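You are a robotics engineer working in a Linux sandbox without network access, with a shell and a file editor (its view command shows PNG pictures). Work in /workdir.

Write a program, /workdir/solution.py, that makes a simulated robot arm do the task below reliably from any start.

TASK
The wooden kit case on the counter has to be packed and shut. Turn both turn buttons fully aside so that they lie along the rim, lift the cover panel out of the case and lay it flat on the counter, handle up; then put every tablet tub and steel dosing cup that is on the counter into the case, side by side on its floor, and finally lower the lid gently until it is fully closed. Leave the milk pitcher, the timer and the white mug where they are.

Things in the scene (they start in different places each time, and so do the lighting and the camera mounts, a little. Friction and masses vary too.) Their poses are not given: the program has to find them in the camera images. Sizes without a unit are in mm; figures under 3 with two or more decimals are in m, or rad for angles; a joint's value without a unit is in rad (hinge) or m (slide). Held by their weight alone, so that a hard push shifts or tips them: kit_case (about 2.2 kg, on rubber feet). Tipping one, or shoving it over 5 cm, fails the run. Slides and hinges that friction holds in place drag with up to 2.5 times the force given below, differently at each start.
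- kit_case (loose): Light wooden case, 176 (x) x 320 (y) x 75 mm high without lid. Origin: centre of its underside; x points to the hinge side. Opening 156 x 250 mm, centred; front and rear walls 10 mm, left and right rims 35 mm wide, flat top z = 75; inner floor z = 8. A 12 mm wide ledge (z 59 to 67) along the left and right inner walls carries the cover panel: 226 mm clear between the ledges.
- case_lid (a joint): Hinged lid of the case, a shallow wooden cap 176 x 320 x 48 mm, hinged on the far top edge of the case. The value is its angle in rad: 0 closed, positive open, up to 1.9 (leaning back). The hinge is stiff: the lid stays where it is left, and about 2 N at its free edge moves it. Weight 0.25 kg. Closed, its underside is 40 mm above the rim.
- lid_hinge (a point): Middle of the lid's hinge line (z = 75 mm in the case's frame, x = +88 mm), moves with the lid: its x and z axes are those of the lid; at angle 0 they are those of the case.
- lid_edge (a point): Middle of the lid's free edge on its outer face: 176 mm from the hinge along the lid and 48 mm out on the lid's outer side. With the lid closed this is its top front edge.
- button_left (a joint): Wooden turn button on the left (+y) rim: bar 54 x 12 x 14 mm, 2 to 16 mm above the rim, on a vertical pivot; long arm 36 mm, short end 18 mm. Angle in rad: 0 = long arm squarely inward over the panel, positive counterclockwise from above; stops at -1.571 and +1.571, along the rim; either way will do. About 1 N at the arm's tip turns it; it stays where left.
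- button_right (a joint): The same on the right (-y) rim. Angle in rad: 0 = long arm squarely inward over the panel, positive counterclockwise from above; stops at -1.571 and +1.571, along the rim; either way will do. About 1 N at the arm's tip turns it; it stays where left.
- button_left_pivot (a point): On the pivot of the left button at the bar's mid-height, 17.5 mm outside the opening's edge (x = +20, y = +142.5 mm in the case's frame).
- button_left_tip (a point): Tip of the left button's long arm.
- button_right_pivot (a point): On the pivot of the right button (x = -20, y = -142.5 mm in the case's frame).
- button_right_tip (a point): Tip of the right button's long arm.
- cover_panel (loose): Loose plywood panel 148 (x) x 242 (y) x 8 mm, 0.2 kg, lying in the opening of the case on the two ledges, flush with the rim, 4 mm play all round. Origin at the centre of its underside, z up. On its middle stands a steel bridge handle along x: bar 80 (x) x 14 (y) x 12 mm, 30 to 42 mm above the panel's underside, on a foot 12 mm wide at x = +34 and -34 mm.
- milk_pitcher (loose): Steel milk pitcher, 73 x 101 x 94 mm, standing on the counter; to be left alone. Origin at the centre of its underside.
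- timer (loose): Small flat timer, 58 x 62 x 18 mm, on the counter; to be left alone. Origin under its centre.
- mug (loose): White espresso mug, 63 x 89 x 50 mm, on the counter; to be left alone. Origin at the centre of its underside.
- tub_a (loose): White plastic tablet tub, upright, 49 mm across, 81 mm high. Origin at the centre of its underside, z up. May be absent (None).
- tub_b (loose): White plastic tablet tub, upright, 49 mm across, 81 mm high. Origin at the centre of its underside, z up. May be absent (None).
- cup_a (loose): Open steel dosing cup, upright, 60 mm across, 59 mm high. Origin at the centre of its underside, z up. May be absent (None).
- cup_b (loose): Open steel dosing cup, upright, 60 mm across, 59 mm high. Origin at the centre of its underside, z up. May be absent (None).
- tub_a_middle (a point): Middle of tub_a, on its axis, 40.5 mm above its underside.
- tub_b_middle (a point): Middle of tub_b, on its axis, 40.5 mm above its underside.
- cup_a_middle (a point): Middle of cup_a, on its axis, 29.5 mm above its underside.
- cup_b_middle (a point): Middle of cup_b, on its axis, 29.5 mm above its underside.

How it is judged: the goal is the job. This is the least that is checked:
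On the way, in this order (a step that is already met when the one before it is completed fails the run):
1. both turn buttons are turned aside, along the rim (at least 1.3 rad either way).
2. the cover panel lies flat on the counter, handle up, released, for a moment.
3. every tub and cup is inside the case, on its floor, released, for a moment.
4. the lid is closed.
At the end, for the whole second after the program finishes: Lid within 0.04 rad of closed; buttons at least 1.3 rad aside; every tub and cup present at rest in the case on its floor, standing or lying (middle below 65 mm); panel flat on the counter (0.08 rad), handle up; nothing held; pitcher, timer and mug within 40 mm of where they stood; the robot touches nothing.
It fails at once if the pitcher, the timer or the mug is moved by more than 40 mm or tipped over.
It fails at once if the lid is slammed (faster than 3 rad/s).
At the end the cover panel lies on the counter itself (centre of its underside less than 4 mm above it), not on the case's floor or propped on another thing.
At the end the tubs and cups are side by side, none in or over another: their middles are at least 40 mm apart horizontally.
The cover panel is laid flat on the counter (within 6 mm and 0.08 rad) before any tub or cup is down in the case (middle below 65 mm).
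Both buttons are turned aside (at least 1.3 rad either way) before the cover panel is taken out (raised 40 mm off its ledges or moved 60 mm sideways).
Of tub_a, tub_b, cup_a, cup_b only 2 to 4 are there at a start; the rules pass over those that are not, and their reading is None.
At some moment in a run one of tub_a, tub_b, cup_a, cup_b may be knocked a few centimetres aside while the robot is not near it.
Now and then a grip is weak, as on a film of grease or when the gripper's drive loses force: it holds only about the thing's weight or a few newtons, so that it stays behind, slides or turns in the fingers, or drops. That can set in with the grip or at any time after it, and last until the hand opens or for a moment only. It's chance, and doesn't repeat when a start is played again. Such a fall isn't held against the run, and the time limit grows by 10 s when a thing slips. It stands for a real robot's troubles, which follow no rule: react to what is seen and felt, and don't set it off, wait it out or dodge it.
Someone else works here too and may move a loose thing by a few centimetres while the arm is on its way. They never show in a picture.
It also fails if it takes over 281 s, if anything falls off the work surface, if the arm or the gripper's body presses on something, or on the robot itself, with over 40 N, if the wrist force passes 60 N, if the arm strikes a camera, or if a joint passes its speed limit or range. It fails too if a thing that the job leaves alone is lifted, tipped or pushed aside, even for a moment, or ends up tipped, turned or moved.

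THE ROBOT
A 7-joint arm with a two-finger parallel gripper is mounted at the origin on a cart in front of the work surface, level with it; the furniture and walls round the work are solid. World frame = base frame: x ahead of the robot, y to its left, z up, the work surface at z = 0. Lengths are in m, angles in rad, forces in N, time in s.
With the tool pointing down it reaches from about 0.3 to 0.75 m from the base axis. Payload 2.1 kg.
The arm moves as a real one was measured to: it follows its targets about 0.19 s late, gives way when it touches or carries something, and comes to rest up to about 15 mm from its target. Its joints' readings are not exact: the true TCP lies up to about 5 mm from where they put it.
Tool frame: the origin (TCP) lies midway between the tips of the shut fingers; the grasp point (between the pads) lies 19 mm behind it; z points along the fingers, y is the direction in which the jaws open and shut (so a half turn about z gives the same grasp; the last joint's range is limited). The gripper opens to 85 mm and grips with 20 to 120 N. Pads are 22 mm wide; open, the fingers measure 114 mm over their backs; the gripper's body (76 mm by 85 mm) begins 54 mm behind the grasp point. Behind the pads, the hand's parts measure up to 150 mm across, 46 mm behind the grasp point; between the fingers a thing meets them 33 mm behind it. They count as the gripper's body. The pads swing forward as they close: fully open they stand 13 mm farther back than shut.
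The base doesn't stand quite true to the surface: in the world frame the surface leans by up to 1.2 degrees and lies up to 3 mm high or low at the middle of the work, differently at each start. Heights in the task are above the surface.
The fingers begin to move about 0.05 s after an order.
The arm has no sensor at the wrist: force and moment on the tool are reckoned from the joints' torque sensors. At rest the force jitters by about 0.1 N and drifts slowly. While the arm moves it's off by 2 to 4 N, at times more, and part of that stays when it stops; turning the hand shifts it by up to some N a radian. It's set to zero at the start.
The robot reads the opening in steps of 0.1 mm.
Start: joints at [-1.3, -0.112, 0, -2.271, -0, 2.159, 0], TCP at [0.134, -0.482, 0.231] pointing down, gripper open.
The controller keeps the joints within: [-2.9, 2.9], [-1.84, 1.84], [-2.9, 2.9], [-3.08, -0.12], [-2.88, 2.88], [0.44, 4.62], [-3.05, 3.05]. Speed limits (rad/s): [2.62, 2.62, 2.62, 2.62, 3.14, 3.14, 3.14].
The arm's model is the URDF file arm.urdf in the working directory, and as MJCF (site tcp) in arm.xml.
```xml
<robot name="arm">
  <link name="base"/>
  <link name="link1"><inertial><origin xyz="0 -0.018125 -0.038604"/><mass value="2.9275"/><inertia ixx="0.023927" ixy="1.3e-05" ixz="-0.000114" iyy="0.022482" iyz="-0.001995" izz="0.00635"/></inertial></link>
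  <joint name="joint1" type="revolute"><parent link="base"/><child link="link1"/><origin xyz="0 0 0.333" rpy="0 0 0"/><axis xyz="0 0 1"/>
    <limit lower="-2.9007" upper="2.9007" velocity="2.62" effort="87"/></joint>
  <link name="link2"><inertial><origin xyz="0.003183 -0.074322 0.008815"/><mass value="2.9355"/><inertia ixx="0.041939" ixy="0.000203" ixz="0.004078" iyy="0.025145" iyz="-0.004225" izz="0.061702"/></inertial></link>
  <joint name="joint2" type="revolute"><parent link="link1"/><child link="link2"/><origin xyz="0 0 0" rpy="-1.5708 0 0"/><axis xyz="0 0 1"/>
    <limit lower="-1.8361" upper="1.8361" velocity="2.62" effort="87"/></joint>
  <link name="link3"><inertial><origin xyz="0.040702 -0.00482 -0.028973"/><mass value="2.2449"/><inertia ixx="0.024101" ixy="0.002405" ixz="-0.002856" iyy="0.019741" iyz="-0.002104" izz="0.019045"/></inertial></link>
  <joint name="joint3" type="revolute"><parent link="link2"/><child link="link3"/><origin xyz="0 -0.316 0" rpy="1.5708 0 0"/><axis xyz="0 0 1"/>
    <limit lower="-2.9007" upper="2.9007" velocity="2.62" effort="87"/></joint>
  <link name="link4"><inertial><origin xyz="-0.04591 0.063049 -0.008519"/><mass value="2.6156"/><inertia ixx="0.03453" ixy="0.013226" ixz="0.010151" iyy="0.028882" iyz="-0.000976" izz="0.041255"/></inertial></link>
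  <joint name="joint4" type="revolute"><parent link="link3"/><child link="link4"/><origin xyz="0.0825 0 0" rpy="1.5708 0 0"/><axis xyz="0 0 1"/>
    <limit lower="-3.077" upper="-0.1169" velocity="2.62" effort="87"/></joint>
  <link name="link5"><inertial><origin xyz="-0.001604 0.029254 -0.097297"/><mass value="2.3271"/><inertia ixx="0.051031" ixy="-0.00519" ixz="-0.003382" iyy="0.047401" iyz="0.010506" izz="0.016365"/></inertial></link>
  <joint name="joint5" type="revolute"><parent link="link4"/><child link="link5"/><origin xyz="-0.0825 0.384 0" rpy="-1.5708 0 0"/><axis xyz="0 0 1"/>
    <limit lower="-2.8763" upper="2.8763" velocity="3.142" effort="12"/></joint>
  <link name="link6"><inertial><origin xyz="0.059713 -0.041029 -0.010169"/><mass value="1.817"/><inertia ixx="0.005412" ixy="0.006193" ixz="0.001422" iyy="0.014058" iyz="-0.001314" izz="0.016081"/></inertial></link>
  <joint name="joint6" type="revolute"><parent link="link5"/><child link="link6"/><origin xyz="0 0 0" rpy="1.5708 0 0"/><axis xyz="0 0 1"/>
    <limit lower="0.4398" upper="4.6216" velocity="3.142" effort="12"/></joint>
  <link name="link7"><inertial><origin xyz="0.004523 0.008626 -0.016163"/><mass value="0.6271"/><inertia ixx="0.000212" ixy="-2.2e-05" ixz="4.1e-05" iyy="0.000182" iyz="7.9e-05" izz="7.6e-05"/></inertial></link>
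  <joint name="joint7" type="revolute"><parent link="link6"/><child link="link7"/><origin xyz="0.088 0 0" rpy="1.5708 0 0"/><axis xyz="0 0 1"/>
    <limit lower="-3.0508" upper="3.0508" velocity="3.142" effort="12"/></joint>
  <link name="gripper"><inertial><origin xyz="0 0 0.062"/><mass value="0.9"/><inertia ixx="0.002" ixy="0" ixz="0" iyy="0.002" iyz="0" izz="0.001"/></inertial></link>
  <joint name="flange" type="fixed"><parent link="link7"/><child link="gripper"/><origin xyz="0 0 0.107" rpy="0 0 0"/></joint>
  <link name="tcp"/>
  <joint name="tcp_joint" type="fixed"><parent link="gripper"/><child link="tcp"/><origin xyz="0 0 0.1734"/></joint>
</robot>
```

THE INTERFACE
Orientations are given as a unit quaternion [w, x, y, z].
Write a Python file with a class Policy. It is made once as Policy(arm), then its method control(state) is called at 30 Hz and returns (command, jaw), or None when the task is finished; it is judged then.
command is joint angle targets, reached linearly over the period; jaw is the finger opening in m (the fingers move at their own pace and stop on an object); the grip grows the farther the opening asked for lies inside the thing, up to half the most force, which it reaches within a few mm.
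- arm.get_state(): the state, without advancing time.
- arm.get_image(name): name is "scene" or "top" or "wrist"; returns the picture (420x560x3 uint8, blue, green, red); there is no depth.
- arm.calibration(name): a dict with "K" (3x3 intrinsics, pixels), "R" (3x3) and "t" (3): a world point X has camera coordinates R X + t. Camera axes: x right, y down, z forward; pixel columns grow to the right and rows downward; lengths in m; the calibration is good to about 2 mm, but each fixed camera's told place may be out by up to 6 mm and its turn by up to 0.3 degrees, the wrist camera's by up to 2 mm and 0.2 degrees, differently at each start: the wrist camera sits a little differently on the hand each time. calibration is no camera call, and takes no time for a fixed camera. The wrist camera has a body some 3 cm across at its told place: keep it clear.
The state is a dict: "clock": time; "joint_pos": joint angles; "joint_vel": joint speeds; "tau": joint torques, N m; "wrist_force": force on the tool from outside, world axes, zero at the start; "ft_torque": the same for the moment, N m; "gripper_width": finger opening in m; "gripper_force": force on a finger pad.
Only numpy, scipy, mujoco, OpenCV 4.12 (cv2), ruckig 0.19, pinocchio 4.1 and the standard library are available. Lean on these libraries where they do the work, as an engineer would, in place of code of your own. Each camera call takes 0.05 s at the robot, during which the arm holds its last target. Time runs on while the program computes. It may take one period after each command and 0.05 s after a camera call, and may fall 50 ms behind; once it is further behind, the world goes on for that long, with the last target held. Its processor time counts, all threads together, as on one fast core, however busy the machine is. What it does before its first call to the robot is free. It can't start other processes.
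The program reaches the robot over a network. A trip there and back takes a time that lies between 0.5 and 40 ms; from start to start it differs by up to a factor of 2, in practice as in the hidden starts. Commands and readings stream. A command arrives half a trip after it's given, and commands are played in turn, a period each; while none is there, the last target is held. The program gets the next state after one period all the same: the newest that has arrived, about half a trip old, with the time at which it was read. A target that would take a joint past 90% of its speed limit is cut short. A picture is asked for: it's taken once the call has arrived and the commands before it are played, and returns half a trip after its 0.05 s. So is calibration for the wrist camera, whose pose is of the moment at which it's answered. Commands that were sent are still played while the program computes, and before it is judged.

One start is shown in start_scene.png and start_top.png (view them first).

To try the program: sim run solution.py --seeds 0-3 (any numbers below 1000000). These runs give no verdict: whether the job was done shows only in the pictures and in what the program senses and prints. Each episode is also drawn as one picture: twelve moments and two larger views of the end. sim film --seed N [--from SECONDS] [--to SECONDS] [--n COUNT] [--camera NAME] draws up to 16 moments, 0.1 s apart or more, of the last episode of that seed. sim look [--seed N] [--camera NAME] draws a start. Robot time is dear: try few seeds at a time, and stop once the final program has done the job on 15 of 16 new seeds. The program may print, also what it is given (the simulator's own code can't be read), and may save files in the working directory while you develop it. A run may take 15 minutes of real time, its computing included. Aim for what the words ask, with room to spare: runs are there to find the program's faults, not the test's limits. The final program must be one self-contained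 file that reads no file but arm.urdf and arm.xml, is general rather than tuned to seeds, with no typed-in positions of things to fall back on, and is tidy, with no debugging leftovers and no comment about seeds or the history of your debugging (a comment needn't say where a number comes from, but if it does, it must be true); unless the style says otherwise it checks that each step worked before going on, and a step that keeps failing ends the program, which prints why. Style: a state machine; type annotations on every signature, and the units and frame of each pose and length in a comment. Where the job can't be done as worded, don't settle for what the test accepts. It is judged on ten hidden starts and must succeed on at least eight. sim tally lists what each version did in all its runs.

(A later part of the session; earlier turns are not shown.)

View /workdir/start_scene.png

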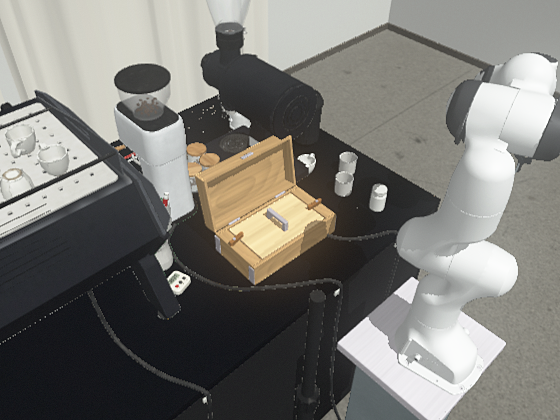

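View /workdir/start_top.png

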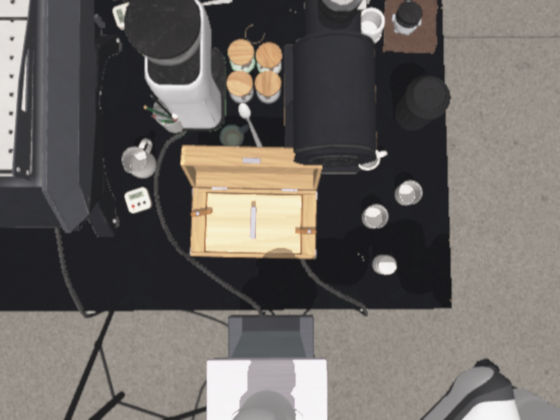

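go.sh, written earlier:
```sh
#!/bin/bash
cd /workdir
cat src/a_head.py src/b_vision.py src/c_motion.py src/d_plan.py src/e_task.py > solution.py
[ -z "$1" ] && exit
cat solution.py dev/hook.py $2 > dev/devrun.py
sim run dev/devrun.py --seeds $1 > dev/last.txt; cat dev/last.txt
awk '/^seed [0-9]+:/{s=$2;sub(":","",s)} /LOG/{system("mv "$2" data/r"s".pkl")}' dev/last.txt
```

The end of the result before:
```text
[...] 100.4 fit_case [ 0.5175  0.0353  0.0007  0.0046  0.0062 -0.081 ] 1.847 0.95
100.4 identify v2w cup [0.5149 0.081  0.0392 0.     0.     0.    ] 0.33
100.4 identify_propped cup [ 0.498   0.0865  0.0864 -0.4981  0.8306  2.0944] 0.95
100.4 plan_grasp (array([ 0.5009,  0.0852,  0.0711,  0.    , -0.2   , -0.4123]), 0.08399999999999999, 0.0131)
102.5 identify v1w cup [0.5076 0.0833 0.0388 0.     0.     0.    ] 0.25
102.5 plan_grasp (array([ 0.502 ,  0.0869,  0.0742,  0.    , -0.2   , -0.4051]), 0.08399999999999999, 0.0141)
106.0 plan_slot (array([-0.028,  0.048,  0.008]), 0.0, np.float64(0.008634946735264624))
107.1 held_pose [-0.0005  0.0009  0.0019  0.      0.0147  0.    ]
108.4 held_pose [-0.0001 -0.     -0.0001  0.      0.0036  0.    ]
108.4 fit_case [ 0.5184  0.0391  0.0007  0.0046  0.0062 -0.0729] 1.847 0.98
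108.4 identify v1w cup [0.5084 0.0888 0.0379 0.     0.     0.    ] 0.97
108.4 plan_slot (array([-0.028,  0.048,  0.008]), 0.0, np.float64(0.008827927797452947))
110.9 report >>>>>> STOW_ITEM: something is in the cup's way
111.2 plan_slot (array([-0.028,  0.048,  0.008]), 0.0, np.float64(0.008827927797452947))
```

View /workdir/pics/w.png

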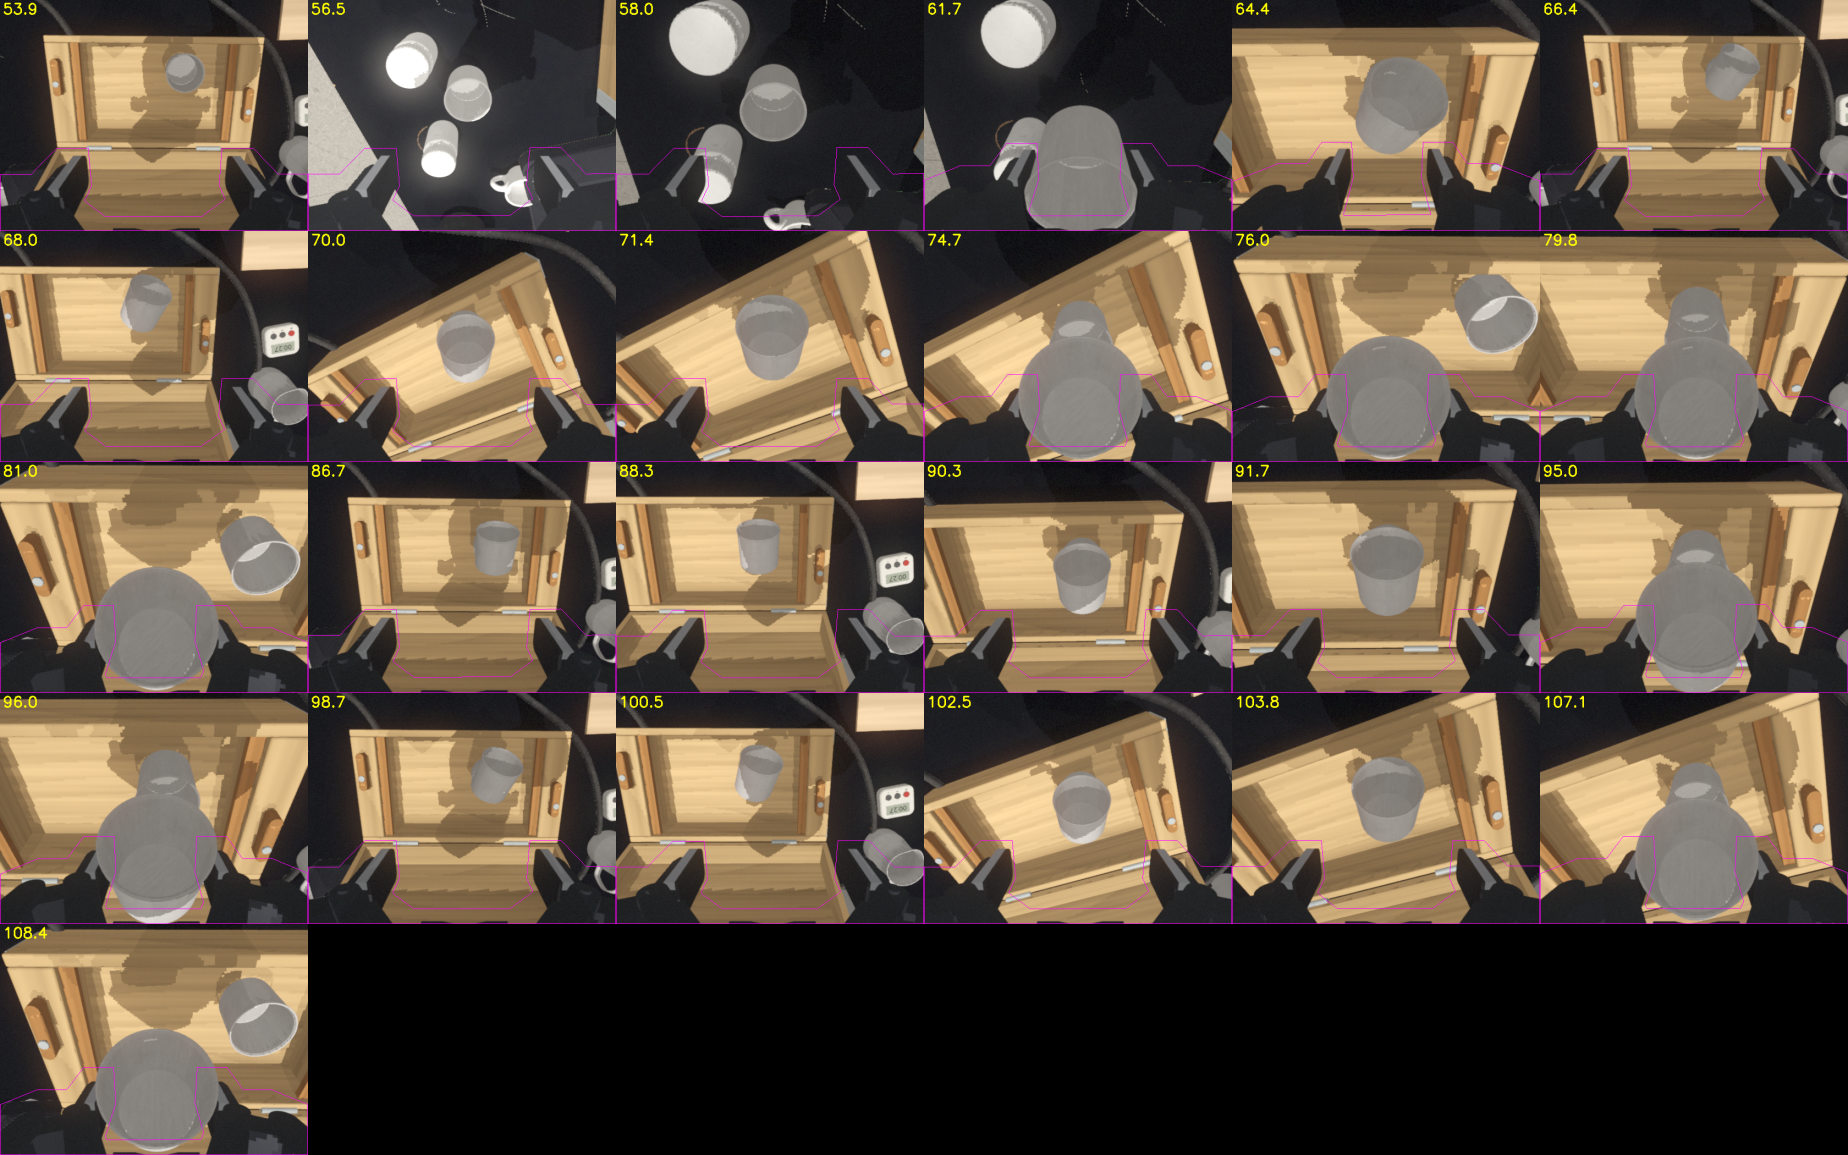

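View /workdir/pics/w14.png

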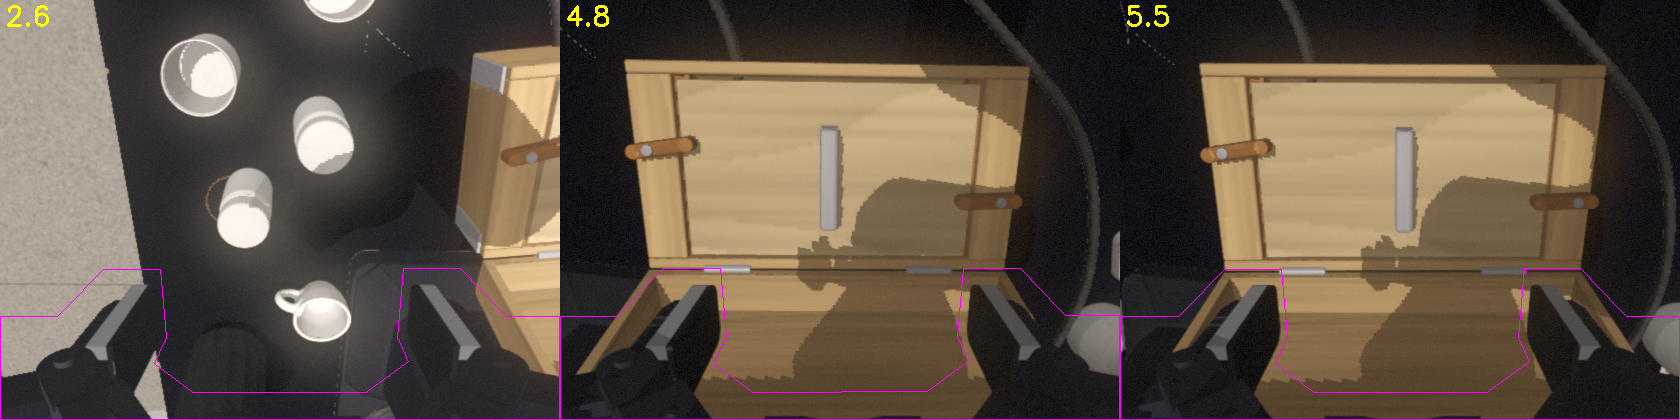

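```bash
cd /workdir; PYTHONPATH=dev python3 - <<'E'
from ed import ed
ed('e_task.py',
(("    def track_stowed","    def ground("),'''    def track_stowed(self, view: View) -> None:
        """Update the stowed items from a wrist picture: one may have been knocked, or hidden."""
        seen = [identify([view], pixel, self.ground(point)) for pixel, point, _ in self.patches(view)
                if self.case.surrounds(point)]
        seen = distinct([item for item in seen if item.score > 0.65])
        moves = np.array([[np.linalg.norm(new.pose[:2] - old.pose[:2]) + (new.kind is not old.kind)
                           for old in self.stowed] for new in seen]).reshape(len(seen), len(self.stowed))
        matched = [old for new, old in zip(*linear_sum_assignment(moves)) if moves[new, old] < 0.09]
        self.stowed = seen + [item for index, item in enumerate(self.stowed) if index not in matched]

'''),
("cramped(index), item.kind is TUB","cramped(index), item.kind is CUP"),("cups before tubs","tubs before cups"),
(("        for side in (RIGHT, LEFT):\n            ys =","                for pixel, _, radius in self.patches(view)"),'''        for side in (RIGHT, LEFT):
            group = [item for item in suspects if side * (item.pose[1] - self.case.pose[1]) > 0]
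            if group:
                xs, ys = np.array([item.pose[:2] for item in group]).T
                view = yield from self.look_down_from(xs.min() + 0.03, ys.mean(), LEAN)
                unseen += [item for item in group if not view.shows(view.project(item.corners)).all()]
'''),
("max(item.score + 0.05, 0.45)","max(item.score + 0.1, 0.45)"),
("np.ptp(gaps) < 0.010 and abs(np.mean(gaps)) < 0.010","np.ptp(gaps) < 0.012 and abs(np.mean(gaps)) < 0.012"),
('''                setbacks[state] += 1
                if setbacks[state] >= ATTEMPTS:''','''                stage = (state, len(self.stowed))
                setbacks[stage] += 1
                if setbacks[stage] >= ATTEMPTS:'''),
("ATTEMPTS = 6                # setbacks in one state that end the program","WEAK_GRIP = 20.0            # N on a pad; a sound grip gives about 60\nATTEMPTS = 5                # setbacks of one step that end the program"),
('''    def lost(self)''','''    def lift(self, height: float, speed: float, resume: State) -> Steps[None]:
        """Raise what is gripped, the TCP to a world height (m). If the grip is felt to weaken on
        the way, put the thing back rather than let it fall from higher up."""
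        robot, start = self.robot, self.robot.target
        if not (yield from robot.move([raised(start, height)], speed, abort=self.weak)):
            reason = "the grip weakened" if self.weak() else "the lift was hindered"
            yield from self.put_back(start)
            raise Setback(reason, resume)

    def put_back(self, pose: Array) -> Steps[None]:
        """Lower what is still in the jaws toward the hand pose it was gripped in, and let go."""
        if not self.lost():
            yield from self.robot.press([pose], 0.05, 4.0, UP)
        yield from self.robot.set_jaw(self.grip_width + 0.014)

    def weak(self) -> bool:
        return self.robot.state["gripper_force"] < WEAK_GRIP

    def lost(self)'''),
("        yield from self.go([raised(start, height)], SLOW, carrying=True)\n","        yield from self.lift(height, SLOW, State.CHECK_PANEL)\n"),
('''        if not self.lost():
            yield from self.go(path[:-1], CARRY, carrying=True)
''','''        yield from self.go(path[:-1], CARRY, carrying=True)
'''),
("        yield from self.carry([raised(robot.target, entry[2])], 0.15)\n","        start = robot.target\n        yield from self.lift(max(entry[2], start[2] + 0.02), 0.15, State.INSPECT_CASE)\n"),
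("            yield from self.set_down(np.r_[self.item.pose[:2], self.ground(self.item.pose)], grasp.pose[5])\n","            yield from self.put_back(start)\n"),
("        self.grasp, self.item = grasp, close\n","        self.grasp = grasp\n"))
E
dev/go.sh; cat > dev/mug.py <<'E'
from lib import *
P=Policy(None)
for s in range(16):
    try:L=load(s)
    except: continue
    o=[]
    for x in L['views']:
        if x[1]=='wrist' and x[10] is not None and x[8][1]<-.2 and x[9]>.07:
            v=lv(x);P.case=Case(x[10][:6],x[10][6])
            for p,X,r in P.patches(v):
                if X[0]>.66 and -.33<X[1]:
                    i=identify([v],p,P.ground(X));m=fit_resting(MUG,[v],v.project(i.pose[:3]),P.ground(X))
                    if i.score>.45:o.append('%s%s %.2f/%.2f'%(i.kind.name,'' if i.upright else 'L',i.score,m.score))
    print(s,' '.join(o))
E
OMP_NUM_THREADS=1 python3 dev/mug.py; sed -n '/^class Policy/,$p' solution.py
```

```text
0 
1 
2 
3 
4 
5 cup 0.57/0.57 cupL 0.49/0.37
6 cup 0.56/0.79 cupL 0.46/0.82 cupL 0.55/0.88
7 cup 0.62/0.79
8 
9 tubL 0.47/0.22
10 
11 cupL 0.48/0.79
12 cup 0.46/0.44
13 
14 cupL 0.68/0.70
15 
class Policy:
    def __init__(self, arm: Any) -> None:
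        self.arm = arm
        self.robot = Robot()
        self.case: Case | None = None
        self.spot: Array | None = None          # the panel pose to lay it down in
        self.panel: Array | None = None         # the panel's pose, if it is out of its seat
        self.wanted = 0                         # how many tubs and cups there are
        self.others: list[Column] = []          # the pale things that are to be left alone
        self.stowed: list[Item] = []
        self.loose: list[Item] = []             # on the counter, as the fixed cameras last saw them
        self.item: Item | None = None           # the one to pick next
        self.grasp: Grasp | None = None
        self.grip_width = 0.0                   # m, the opening when the jaws closed on something
        self.machine = self.run()

    def control(self, state: dict[str, Any]) -> tuple[Array, float] | None:
        self.robot.sense(state)
        try:
            next(self.machine)
        except StopIteration:
            return None
        return self.robot.command()

    def run(self) -> Steps[None]:
        """The state machine: each handler does its step and returns the next state."""
        handlers = {State.SURVEY: self.survey, State.TURN_BUTTONS: self.turn_buttons,
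                    State.GRASP_PANEL: self.grasp_panel, State.LAY_PANEL: self.lay_panel,
                    State.CHECK_PANEL: self.check_panel, State.INSPECT_CASE: self.inspect_case,
                    State.PICK_ITEM: self.pick_item, State.STOW_ITEM: self.stow_item,
                    State.CLOSE_LID: self.close_lid}
        state, setbacks = State.SURVEY, Counter()
        while state is not State.DONE:
            try:
                state = yield from handlers[state]()
            except Setback as setback:
                self.report(f"{state.name}: {setback}")
                stage = (state, len(self.stowed))
                setbacks[stage] += 1
                if setbacks[stage] >= ATTEMPTS:
                    self.report(f"giving up: {state.name} failed {ATTEMPTS} times")
                    return
                state = setback.resume or state
                yield from self.robot.wait(0.3)
        self.report(f"done: {len(self.stowed)} items packed, lid closed")

    def report(self, message: str) -> None:
        print(f"{self.robot.state['clock']:6.1f} s  {message}")

    # Seeing

    def look(self, name: str) -> View:
        """A picture from a camera, with the robot masked."""
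        image, told = self.arm.get_image(name), self.arm.calibration(name)
        view = View(image, *(np.asarray(told[key], float) for key in "KRt"),
                    slop=0.0 if name == "wrist" else 3.0, hidden=np.zeros(image.shape[:2], np.uint8))
        robot = self.robot
        for solid in finger_solids(robot.pose, robot.width) if name == "wrist" else robot.solids():
            view.hide(solid)
        return view

    def look_from(self, pose: Array, jaw: float = JAW_OPEN) -> Steps[View]:
        """The wrist picture from a hand pose, with the jaws at an opening (m)."""
        yield from self.travel(pose, jaw)
        yield from self.robot.settle(0.006)
        return self.look("wrist")

    def look_down_from(self, x: float, y: float, lean: float = 0.0) -> Steps[View]:
        """The wrist picture from high over a world x, y (m), at a lean (rad), but neither behind
        the case's middle nor far to either side, where tall machines stand."""
        pose = np.array([min(x, self.case.pose[0]), self.inboard(y), OVER_CASE[2], 0, -lean, 0])
        return (yield from self.look_from(pose))

    def inboard(self, y: float) -> float:
        """A world y (m) for the raised hand, limited to the free space on either side of the case."""
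        return self.case.pose[1] + np.clip(y - self.case.pose[1], -0.42, 0.25)

    def look_at_case(self, y: float = 0.0) -> Steps[View]:
        """The wrist picture from over the case, at case y (m); brings the case's pose up to date."""
        view = yield from self.look_from(compose(self.case.pose, OVER_CASE + [0, y, 0, 0, 0, 0]))
        self.track_case(view)
        return view

    def track_case(self, view: View) -> None:
        """Follow the case over the counter. A poor fit leaves its pose as it was."""
        for reach in (0.008, 0.045):
            case, score = fit_case(self.case, [reach, reach, 0, 0, 0, 3 * reach, 0], [view], reach)
            if score > LIKELY:
                self.case = case
                return

    def track_stowed(self, view: View) -> None:
        """Update the stowed items from a wrist picture: one may have been knocked, or hidden."""
        seen = [identify([view], pixel, self.ground(point)) for pixel, point, _ in self.patches(view)
                if self.case.surrounds(point)]
        seen = distinct([item for item in seen if item.score > 0.65])
        moves = np.array([[np.linalg.norm(new.pose[:2] - old.pose[:2]) + (new.kind is not old.kind)
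                           for old in self.stowed] for new in seen]).reshape(len(seen), len(self.stowed))
        matched = [old for new, old in zip(*linear_sum_assignment(moves)) if moves[new, old] < 0.09]
        self.stowed = seen + [item for index, item in enumerate(self.stowed) if index not in matched]

    def ground(self, point: Array) -> float:
        """World height (m) of the case's floor or the counter, whichever is under a world point."""
        return self.case.counter_z(point) + (FLOOR_Z if self.case.surrounds(point) else 0.0)

    def patches(self, view: View) -> list[tuple[Array, Array, float]]:
        """Pixel, world point (m) and radius (m) of the pale patches within reach in a picture."""
        height = self.case.pose[2] + 0.05
        found = [(pixel, view.lift(pixel, height), radius) for pixel, radius in pale_blobs(view, height)]
        return [patch for patch in found if self.reachable(patch[1])]

    def reachable(self, point: Array) -> bool:
        """Whether a world point (m) is ahead of the robot, within reach, and not behind the lid."""
        x, y, _ = to_local(self.case.pose, point)
        behind = x > CASE_HALF[0] and abs(y) < CASE_HALF[1]
        return point[0] > NEAR and np.hypot(*point[:2]) < REACH and not behind

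    def left_alone(self, point: Array) -> bool:
        """Whether a world point (m) is on the laid panel or on a thing to be left alone."""
        if self.panel is not None and np.all(np.abs(to_local(self.panel, point)[:2]) < PANEL_HALF + 0.01):
            return True
        return any(np.linalg.norm(point[:2] - other.centre) < other.radius for other in self.others)

    def counter_patches(self, top: View, scene: View, lying: bool = True) -> list[tuple[Item, float]]:
        """Each new pale thing that the fixed cameras see beside the case: the tub or cup that
        fits it best, and the radius (m) of its patch."""
        for solid in case_solids(np.r_[self.case.pose, self.case.lid]):
            scene.hide(solid)
        return [(identify([top, scene], pixel, self.ground(point), lying), radius)
                for pixel, point, radius in self.patches(top)
                if not self.case.surrounds(point) and not self.left_alone(point)]

    def loose_items(self) -> list[Item]:
        """What may be tubs and cups on the counter: sure ones first, then those with room
        for the fingers, tubs before cups, near before far."""
        found = self.counter_patches(self.look("top"), self.look("scene"))
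        items = [item for item, _ in found if item.score > 0.45]
        columns = [item_column(item) for item in items]

        def cramped(index: int) -> bool:
            obstacles = case_columns(self.case) + columns[:index] + columns[index + 1:]
            return plan_grasp(items[index], obstacles).gap < 0.003

        ranks = [(item.score < 0.6, cramped(index), item.kind is CUP, item.pose[0]) for index, item in enumerate(items)]
        return [items[index] for index in sorted(range(len(items)), key=ranks.__getitem__)]

    def is_mug(self, view: View, item: Item) -> bool:
        """Whether the mug's taper fits a wrist picture better than the item taken to be there."""
        mug = fit_resting(MUG, [view], view.project(item.pose[:3]), self.ground(item.pose))
        return item.score < 0.9 and mug.score > max(item.score + 0.1, 0.45)

    def held_pose(self, view: View) -> Array:
        """The held item's pose in the hand frame: as it was, unless a wrist picture clearly
        shows otherwise."""
        hand, corners = self.robot.pose, self.grasp.kind.corners
        view = replace(view, hidden=np.zeros_like(view.hidden))     # the item is before the fingers

        def attempt(spread: Sequence[float], reach: float) -> tuple[Array, float]:
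            return fit(lambda p: [to_world(hand, to_world(p, corners))], self.grasp.held, spread,
                       [view], Finish.PALE, reach)

        near, near_score = attempt([0.001, 0.001, 0.001, 0, 0.01, 0], 0.003)
        far, far_score = attempt([0.005, 0.002, 0.015, 0, 0.2, 0], 0.015)
        if far_score > max(near_score + 0.15, LIKELY):
            return far
        return near if near_score > LIKELY else self.grasp.held

    # Moving

    def go(self, waypoints: Sequence[Array], speed: float = FAST, carrying: bool = False) -> Steps[None]:
        """Move through hand poses, expecting to touch nothing and to keep what is carried."""
        if not (yield from self.robot.move(waypoints, speed, abort=self.lost if carrying else None)):
            if not (carrying and self.lost()):
                raise Setback("bumped into something")

    def route(self, goal: Array, height: float) -> list[Array]:
        """Hand poses that lead to `goal` at no less than a world height (m), in front of the lid."""
        start = self.robot.target
        ends = [raised(pose, max(pose[2], height)) for pose in (start, goal)]
        (x0, y0, _), (x1, y1, _) = (to_local(self.case.pose, pose[:3]) for pose in ends)
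        gates = []
        for y in np.array([-0.25, 0.25]) * (1 if y1 > y0 else -1):
            if min(y0, y1) < y < max(y0, y1):
                share = (y - y0) / (y1 - y0)
                gate = ends[0] + share * (ends[1] - ends[0])
                gate[:2] = to_world(self.case.pose, [min(x0 + share * (x1 - x0), -0.015), y, 0.0])[:2]
                if min(abs(y0), abs(y1)) < 0.25:
                    gate[3:] = ends[int(abs(y1) < abs(y0))][3:]
                gates.append(gate)
        return [ends[0], *gates, ends[1], goal]

    def travel(self, goal: Array, jaw: float) -> Steps[None]:
        """Take the empty hand to a pose over everything, and the jaws to an opening (m)."""
        height = self.case.pose[2] + 0.14
        if self.robot.target[2] < height - 0.02:
            yield from self.go([raised(self.robot.target, height)], CARRY)
        self.robot.jaw = jaw
        yield from self.go(self.route(goal, height))

    def touch_down(self, goal: Array, limit: float) -> Steps[float]:
        """Lower the hand gently to a pose, or until it bears `limit` (N); return how far (m)
        above the pose it stopped."""
        yield from self.robot.press([goal], TOUCH, limit, UP)
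        return self.robot.pose[2] - goal[2]

    def grip(self, width: float, resume: State) -> Steps[None]:
        """Close the jaws on something of a known width (m)."""
        opening = self.robot.jaw
        yield from self.robot.set_jaw(width - SQUEEZE)
        self.grip_width = self.robot.width
        if abs(self.grip_width - width) > 0.005:
            yield from self.robot.set_jaw(opening)
            raise Setback(f"the jaws closed to {self.grip_width * 1000:.0f} mm, not {width * 1000:.0f}", resume)

    def lift(self, height: float, speed: float, resume: State) -> Steps[None]:
        """Raise what is gripped, the TCP to a world height (m). If the grip is felt to weaken on
        the way, put the thing back rather than let it fall from higher up."""
        robot, start = self.robot, self.robot.target
        if not (yield from robot.move([raised(start, height)], speed, abort=self.weak)):
            reason = "the grip weakened" if self.weak() else "the lift was hindered"
            yield from self.put_back(start)
            raise Setback(reason, resume)

    def put_back(self, pose: Array) -> Steps[None]:
        """Lower what is still in the jaws toward the hand pose it was gripped in, and let go."""
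        if not self.lost():
            yield from self.robot.press([pose], 0.05, 4.0, UP)
        yield from self.robot.set_jaw(self.grip_width + 0.014)

    def weak(self) -> bool:
        return self.robot.state["gripper_force"] < WEAK_GRIP

    def lost(self) -> bool:
        """Whether what was gripped has left the jaws."""
        return self.robot.width < self.robot.jaw + 0.002

    # States

    def survey(self) -> Steps[State]:
        """Find the case, count the tubs and cups, and choose a place for the panel."""
        top, scene = self.look("top"), self.look("scene")
        self.case, score = find_case(top, scene)
        if score < LIKELY:
            raise Setback("no open case is seen")
        self.others = []
        patches = self.counter_patches(top, scene, lying=False)
        suspects = [item for item, _ in patches if item.score > 0.6]
        self.spot = plan_panel_spot(top, self.case, suspects)

        items, unseen = [], []       # the fixed cameras only suggest: the wrist camera decides
        for side in (RIGHT, LEFT):
            group = [item for item in suspects if side * (item.pose[1] - self.case.pose[1]) > 0]
            if group:
                xs, ys = np.array([item.pose[:2] for item in group]).T
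                view = yield from self.look_down_from(xs.min() + 0.03, ys.mean(), LEAN)
                unseen += [item for item in group if not view.shows(view.project(item.corners)).all()]
                for pixel, _, radius in self.patches(view):
                    item = identify([view], pixel, 0.0, lying=False)
                    if item.score > 0.7 and not self.is_mug(view, item):
                        items.append(item)
                    else:
                        patches.append((item, radius))
        items = distinct(items)
        if not items:
            raise Setback("no tub or cup is seen")
        self.wanted = len(items)
        real = items + unseen + [item for item in suspects if item.score > 0.75]
        self.others = [Column(thing.pose[:2], 0.0, (0, 0), radius + 0.015, 0.1) for thing, radius in patches
                       if all(np.linalg.norm(thing.pose[:2] - item.pose[:2]) > 0.05 for item in real)]

        view = yield from self.look_from(compose(self.case.pose, OVER_CASE))
        self.case, score = fit_case(self.case, [0.02, 0.02, 0.005, 0.012, 0.012, 0.05, 0.01], [view], 0.03)
< truncated lines 289-335 >
...ver it was last seen."""
        robot, case = self.robot, self.case
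        seated = self.panel is None
        panel = compose(case.pose, np.array([0, 0, LEDGE_Z, 0, 0, 0])) if seated else self.panel
        above = np.array([0, 0, BAR_Z + 0.055, 0, 0, 0])
        view = yield from self.look_from(compose(panel, above), jaw=0.045)
        panel, score = fit(handle_solids, panel, [0.01, 0.01, 0.002, 0, 0, 0.05], [view], Finish.PALE, 0.014)
        if score < LIKELY:
            raise Setback("the handle is not where it was", State.CHECK_PANEL)
        yield from self.go([compose(panel, np.array([0, 0, BAR_Z + 0.03, 0, 0, 0]))], CARRY)
        yield from robot.move([compose(panel, np.array([0, 0, BAR_Z - 0.016, 0, 0, 0]))], SLOW, 7.0, UP)
        yield from robot.settle()
        self.panel = panel
        yield from self.grip(BAR_WIDTH, State.CHECK_PANEL)
        return State.LAY_PANEL

    def lay_panel(self) -> Steps[State]:
        """Lift the panel clear of the case and set it down on the chosen spot."""
        robot, case = self.robot, self.case
        hang = BAR_Z - 0.016     # m, from the TCP down to the panel's underside
        goal = raised(self.spot, case.counter_z(self.spot) + hang)
        goal[3:5] = case.pose[3:5]
        start, height = robot.target, case.pose[2] + CLEAR_Z + hang
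        if np.linalg.norm(start[:2] - goal[:2]) < 0.03:
            height = start[2] + 0.02
        yield from self.lift(height, SLOW, State.CHECK_PANEL)
        path = [raised(goal, height), raised(goal, goal[2] + 0.012)]
        if case.surrounds(start[:3]):       # draw it away from the lid before turning it
            sideways = 0.4 * to_local(case.pose, goal[:3])[1]
            path.insert(0, np.r_[to_world(case.pose, [-0.03, sideways, 0.0])[:2], height, start[3:]])
        yield from self.go(path[:-1], CARRY, carrying=True)
        if not self.lost():
            yield from self.go(path[-1:], 0.15, carrying=True)
        if self.lost():
            self.panel = np.r_[robot.pose[:3], 0.0, 0.0, 0.0]
            raise Setback("the panel slipped out of the fingers", State.CHECK_PANEL)
        yield from self.touch_down(raised(goal, goal[2] - 0.014), 5.0)
        yield from robot.set_jaw(0.045)
        self.panel = self.spot
        return State.CHECK_PANEL

    def check_panel(self) -> Steps[State]:
        """Find the panel near where it was let go: is it flat on the counter, clear of the case?"""
        case = self.case
        near = case.pose if self.panel is None else self.panel
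        views = [(yield from self.look_down_from(near[0], near[1]))]
        y = self.robot.target[1]
        views.append((yield from self.look_down_from(near[0], y - np.copysign(0.08, y))))
        panel, score = find_panel(views, case)
        if score < LIKELY:
            self.panel = np.r_[(near[:3] + self.spot[:3]) / 2, 0.0, 0.0, 0.0]
            raise Setback("the panel is not seen")
        self.panel = panel
        board, score = fit(board_solids, panel, [0.005, 0.005, 0.01, 0.1, 0.1, 0.05], views, Finish.WOOD, 0.015)
        corners = board_solids(board)[0][::2]
        gaps = [corner[2] - case.counter_z(corner) for corner in corners]
        if score > LIKELY and np.ptp(gaps) < 0.012 and abs(np.mean(gaps)) < 0.012:
            self.panel = board
            self.report("the panel lies flat on the counter")
            return State.INSPECT_CASE
        raise Setback("the panel is not flat on the counter", State.GRASP_PANEL)

    def inspect_case(self) -> Steps[State]:
        """See what is properly in the case, and choose the next thing to pick."""
        view = yield from self.look_at_case()
        self.loose = self.loose_items()
        floor = self.ground(self.case.pose)
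        pixels = [pixel for pixel, point, _ in self.patches(view) if self.case.surrounds(point)]
        inside = [identify([view], pixel, floor) for pixel in pixels]
        if any(item.score < SURE for item in inside):
            views = [view, (yield from self.look_at_case(0.07))]
            for index, pixel in enumerate(pixels):
                if inside[index].score < SURE:
                    resting, propped = identify(views, pixel, floor), identify_propped(views, pixel, floor)
                    inside[index] = propped if propped.score > resting.score + 0.1 else resting
        self.stowed, misplaced = self.sort_contents(inside)
        if misplaced:
            self.item = misplaced[0]
            return State.PICK_ITEM
        if len(self.stowed) >= self.wanted:
            self.loose = [item for item in self.loose if item.score > 0.6]
            if not self.loose:
                self.report(f"{len(self.stowed)} items are in the case, none on the counter")
                return State.CLOSE_LID
        if not self.loose:       # the arm may be hiding it
            yield from self.look_from(compose(self.case.pose, BESIDE_CASE))
            self.loose = self.loose_items()
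        if not self.loose:
            raise Setback(f"only {len(self.stowed)} of {self.wanted} items are seen")
        self.item = self.make_room(self.loose[0])
        return State.PICK_ITEM

    def make_room(self, item: Item) -> Item:
        """The item itself if there is room for it, else a stray in the case to set right first."""
        walls = case_columns(self.case)
        if plan_slot(self.case, plan_grasp(item, walls), self.stowed)[2] > 0.001:
            return item
        strays = []
        for stray in self.stowed:
            rest = [other for other in self.stowed if other is not stray]
            grasp = plan_grasp(stray, walls + [item_column(other) for other in rest])
            slot, _, gap = plan_slot(self.case, grasp, rest)
            gain = off_slot(stray.kind, to_local(self.case.pose, stray.pose[:3])) - off_slot(stray.kind, slot)
            if grasp.gap > 0.0 and gap > 0.001 and gain > 0.015:
                strays.append((gain, stray, rest))
        if strays:
            _, item, self.stowed = max(strays, key=lambda option: option[0])
        return item

    def sort_contents(self, seen: Sequence[Item]) -> tuple[list[Item], list[Item]]:
        """Split the things seen over the case into those on its floor and those not."""
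        stowed, misplaced = [], []
        for item in distinct([item for item in seen if item.score > 0.4]):
            local = to_local(self.case.pose, item.corners)
            down = local[:, 2].min() < FLOOR_Z + 0.012 and local[:, 2].max() < RIM_Z + 0.03
            within = np.all(np.abs(local.mean(axis=0)[:2]) < CAVITY_HALF)
            (stowed if down and within else misplaced).append(item)
        return stowed, misplaced

    def pick_item(self) -> Steps[State]:
        """Look at the chosen item from close by, plan a grasp among its neighbours, and grip it."""
        robot, case, expected = self.robot, self.case, self.item
        obstacles = case_columns(case) + self.others
        outlook = raised(compose(plan_grasp(expected, obstacles).pose, np.array([-0.03, 0, 0, 0, 0, 0])),
                         case.pose[2] + 0.2)
        outlook[1] = self.inboard(outlook[1])
        view = yield from self.look_from(outlook)
        seen = [identify([view], pixel, self.ground(point)) for pixel, point, _ in self.patches(view)
                if not self.left_alone(point)]
        if case.surrounds(expected.pose):
            item = fit_item(expected, [0.003, 0.003, 0.003, 0.05, 0.05, 0], [view], 0.008)
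        else:
            near = [one for one in seen if np.linalg.norm(one.pose[:2] - expected.pose[:2]) < 0.1
                    and one.score > LIKELY and not self.is_mug(view, one)]
            if not near:
                if len(self.stowed) >= self.wanted:
                    self.others.append(Column(expected.pose[:2], 0.0, (0, 0), 0.04, 0.1))
                raise Setback("no tub or cup is where one was seen", State.INSPECT_CASE)
            item = min(near, key=lambda one: np.linalg.norm(one.pose[:2] - expected.pose[:2]))
        seen = [one for one in seen if one.score > 0.4]
        seen += [one for one in self.loose if not view.shows(view.project(one.corners)).all()]
        obstacles += [item_column(one) for one in seen if np.linalg.norm(one.pose[:3] - item.pose[:3]) > 0.035]

        grasp = plan_grasp(item, obstacles)
        if grasp.gap < -0.002 and not item.upright:
            yield from self.drag(item, plan_drag(item, obstacles), grasp.pose)
            raise Setback(f"the lying {item.kind.name} had to be drawn clear first", State.INSPECT_CASE)
        hover = max(item.corners[:, 2].max() + 0.03, case.pose[2] + 0.12)
        view = yield from self.look_from(raised(grasp.pose, hover), grasp.opening)
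        close = fit_item(item, [0.01, 0.01, 0.003, 0, 0, 0 if item.upright else 0.1], [view], 0.012)
        if close.score < 0.7 * min(item.score, 0.7) or np.linalg.norm(close.pose[:2] - item.pose[:2]) > 0.012:
            self.item = item
            raise Setback(f"the {item.kind.name} has moved")
        grasp.pose[:3] += close.pose[:3] - item.pose[:3]
        yield from self.go([raised(grasp.pose, robot.target[2])], SLOW)
        if not (yield from robot.move([grasp.pose], 0.1, 7.0, UP)):
            raise Setback(f"the fingers met something over the {item.kind.name}", State.INSPECT_CASE)
        yield from robot.settle(0.002)
        grasp.held[:3] = to_local(robot.pose, close.pose[:3]) * [1, 0, 1]
        self.grasp = grasp
        yield from self.grip(2 * item.kind.radius - 0.001, State.INSPECT_CASE)
        return State.STOW_ITEM

    def drag(self, item: Item, shift: Array, approach: Array) -> Steps[None]:
        """Draw a lying item by a world shift (m) with the shut fingertips on top of it, the hand
        turned as in the pose `approach`."""
        top = np.r_[item.pose[:2], item.corners[:, 2].max(), 0.0, 0.0, approach[5]]
        yield from self.travel(raised(top, self.case.pose[2] + 0.14), jaw=0.0)
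        yield from self.go([raised(top, top[2] + 0.012)], SLOW)
        yield from self.touch_down(raised(top, top[2] - 0.012), 3.0)
        start = raised(self.robot.target, self.robot.target[2] - 0.004)
        yield from self.robot.press([start, start + np.r_[shift, 0, 0, 0]], TOUCH, 8.0, -shift / np.linalg.norm(shift))

    def stow_item(self) -> Steps[State]:
        """Carry the gripped item to a free place in the case and set it down."""
        robot, grasp = self.robot, self.grasp
        slot, _, _ = plan_slot(self.case, grasp, self.stowed)
        beside = [-0.025, -np.copysign(0.045, slot[1]), CLEAR_Z]     # from here the slot is in view
        entry = resting_pose(grasp, to_world(self.case.pose, beside), self.case.pose[5])
        start = robot.target
        yield from self.lift(max(entry[2], start[2] + 0.02), 0.15, State.INSPECT_CASE)
        yield from robot.settle(0.006)
        held = self.held_pose(self.look("wrist"))
        slid = np.linalg.norm(held[:3] - grasp.held[:3]) > 0.012 or abs(held[4] - grasp.held[4]) > 0.25
        grasp.held = held
        if slid:
            yield from self.put_back(start)
            raise Setback(f"the {grasp.kind.name} slid in the fingers and was put back", State.INSPECT_CASE)

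        yield from self.carry(self.route(entry, entry[2]), CARRY)
        yield from robot.settle(0.006)
        view = self.look("wrist")
        grasp.held = self.held_pose(view)
        view.hide(to_world(robot.pose, to_world(grasp.held, grasp.kind.corners)))
        self.track_case(view)
        self.track_stowed(view)
        slot, yaw, _ = plan_slot(self.case, grasp, self.stowed)
        yield from self.set_down(to_world(self.case.pose, slot), self.case.pose[5] + yaw)
        self.report(f"set a {grasp.kind.name} down in the case")
        return State.INSPECT_CASE

    def carry(self, waypoints: Sequence[Array], speed: float) -> Steps[None]:
        """Move the gripped item through hand poses."""
        yield from self.go(waypoints, speed, carrying=True)
        if self.lost():
            raise Setback(f"the {self.grasp.kind.name} slipped out of the fingers", State.INSPECT_CASE)

    def set_down(self, place: Array, yaw: float) -> Steps[None]:
        """Lower the gripped item onto a world point (m), with the hand at a yaw (rad); let go."""
        robot = self.robot
        goal = resting_pose(self.grasp, place, yaw)
        yield from self.carry([raised(goal, robot.target[2])], 0.15)
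        yield from robot.settle(0.002)
        if (yield from robot.move([raised(goal, goal[2] + 0.010)], 0.1, 6.0, UP, self.lost)):
            yield from self.touch_down(raised(goal, goal[2] - 0.008), 3.5)
        if robot.pose[2] - goal[2] > 0.02 and not self.lost() and not self.grasp.blocked:
            self.grasp.blocked = True
            raise Setback(f"something is in the {self.grasp.kind.name}'s way")
        yield from robot.set_jaw(self.grip_width + 0.010)

    def close_lid(self) -> Steps[State]:
        """Draw the lid over by its outer face, press it shut, and look that it stays so."""
        robot = self.robot
        view = yield from self.look_from(compose(self.case.pose, OVER_CASE))
        self.measure_lid()
        self.track_case(view)
        case = self.case
        start = lid_push(case, case.lid, 0.014)
        over = max(start[2] + 0.05, robot.target[2])
        robot.jaw = 0.0
        yield from self.go([raised(robot.target, over), raised(start, over)], CARRY)
        yield from robot.settle(0.003)
        if not (yield from robot.move([start], SLOW, 6.0, UP)):
            yield from self.go([raised(robot.target, over)], SLOW)
            raise Setback("the fingers did not get behind the lid")
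        angles = np.linspace(case.lid, 0.0, 24)
        yield from robot.move([lid_push(case, angle, 0.0) for angle in angles], SLOW)
        shut = lid_push(case, 0.0, 0.0)
        if robot.pose[2] < shut[2] + 0.03:
            yield from self.touch_down(lid_push(case, 0.0, -0.012), 4.0)
        ajar = robot.pose[2] - shut[2]
        yield from self.go([raised(robot.target, max(case.pose[2] + 0.3, robot.target[2] + 0.05))], CARRY)
        yield from self.look_from(compose(case.pose, BESIDE_CASE))
        self.case.lid = 0.0
        score = self.measure_lid()
        if ajar > 0.004 or self.case.lid > 0.08 or score < LIKELY:
            raise Setback(f"the lid feels {ajar * 1000:.0f} mm ajar and is seen at {self.case.lid:.2f} rad")
        return State.DONE

    def measure_lid(self) -> float:
        """Bring the lid's angle up to date, whatever it is now; return the fit's score."""
        views = [self.look(name) for name in ("wrist", "scene", "top")]
        fits = []
        for angle in (self.case.lid, *np.linspace(0.2, 1.8, 9)):
            fits.append(fit_case(replace(self.case, lid=angle), [0.002, 0.002, 0, 0, 0, 0.01, 0.2], views, 0.02))
            if fits[-1][1] > SURE:
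                break
        self.case, score = max(fits, key=lambda found: found[1])
        return score
```

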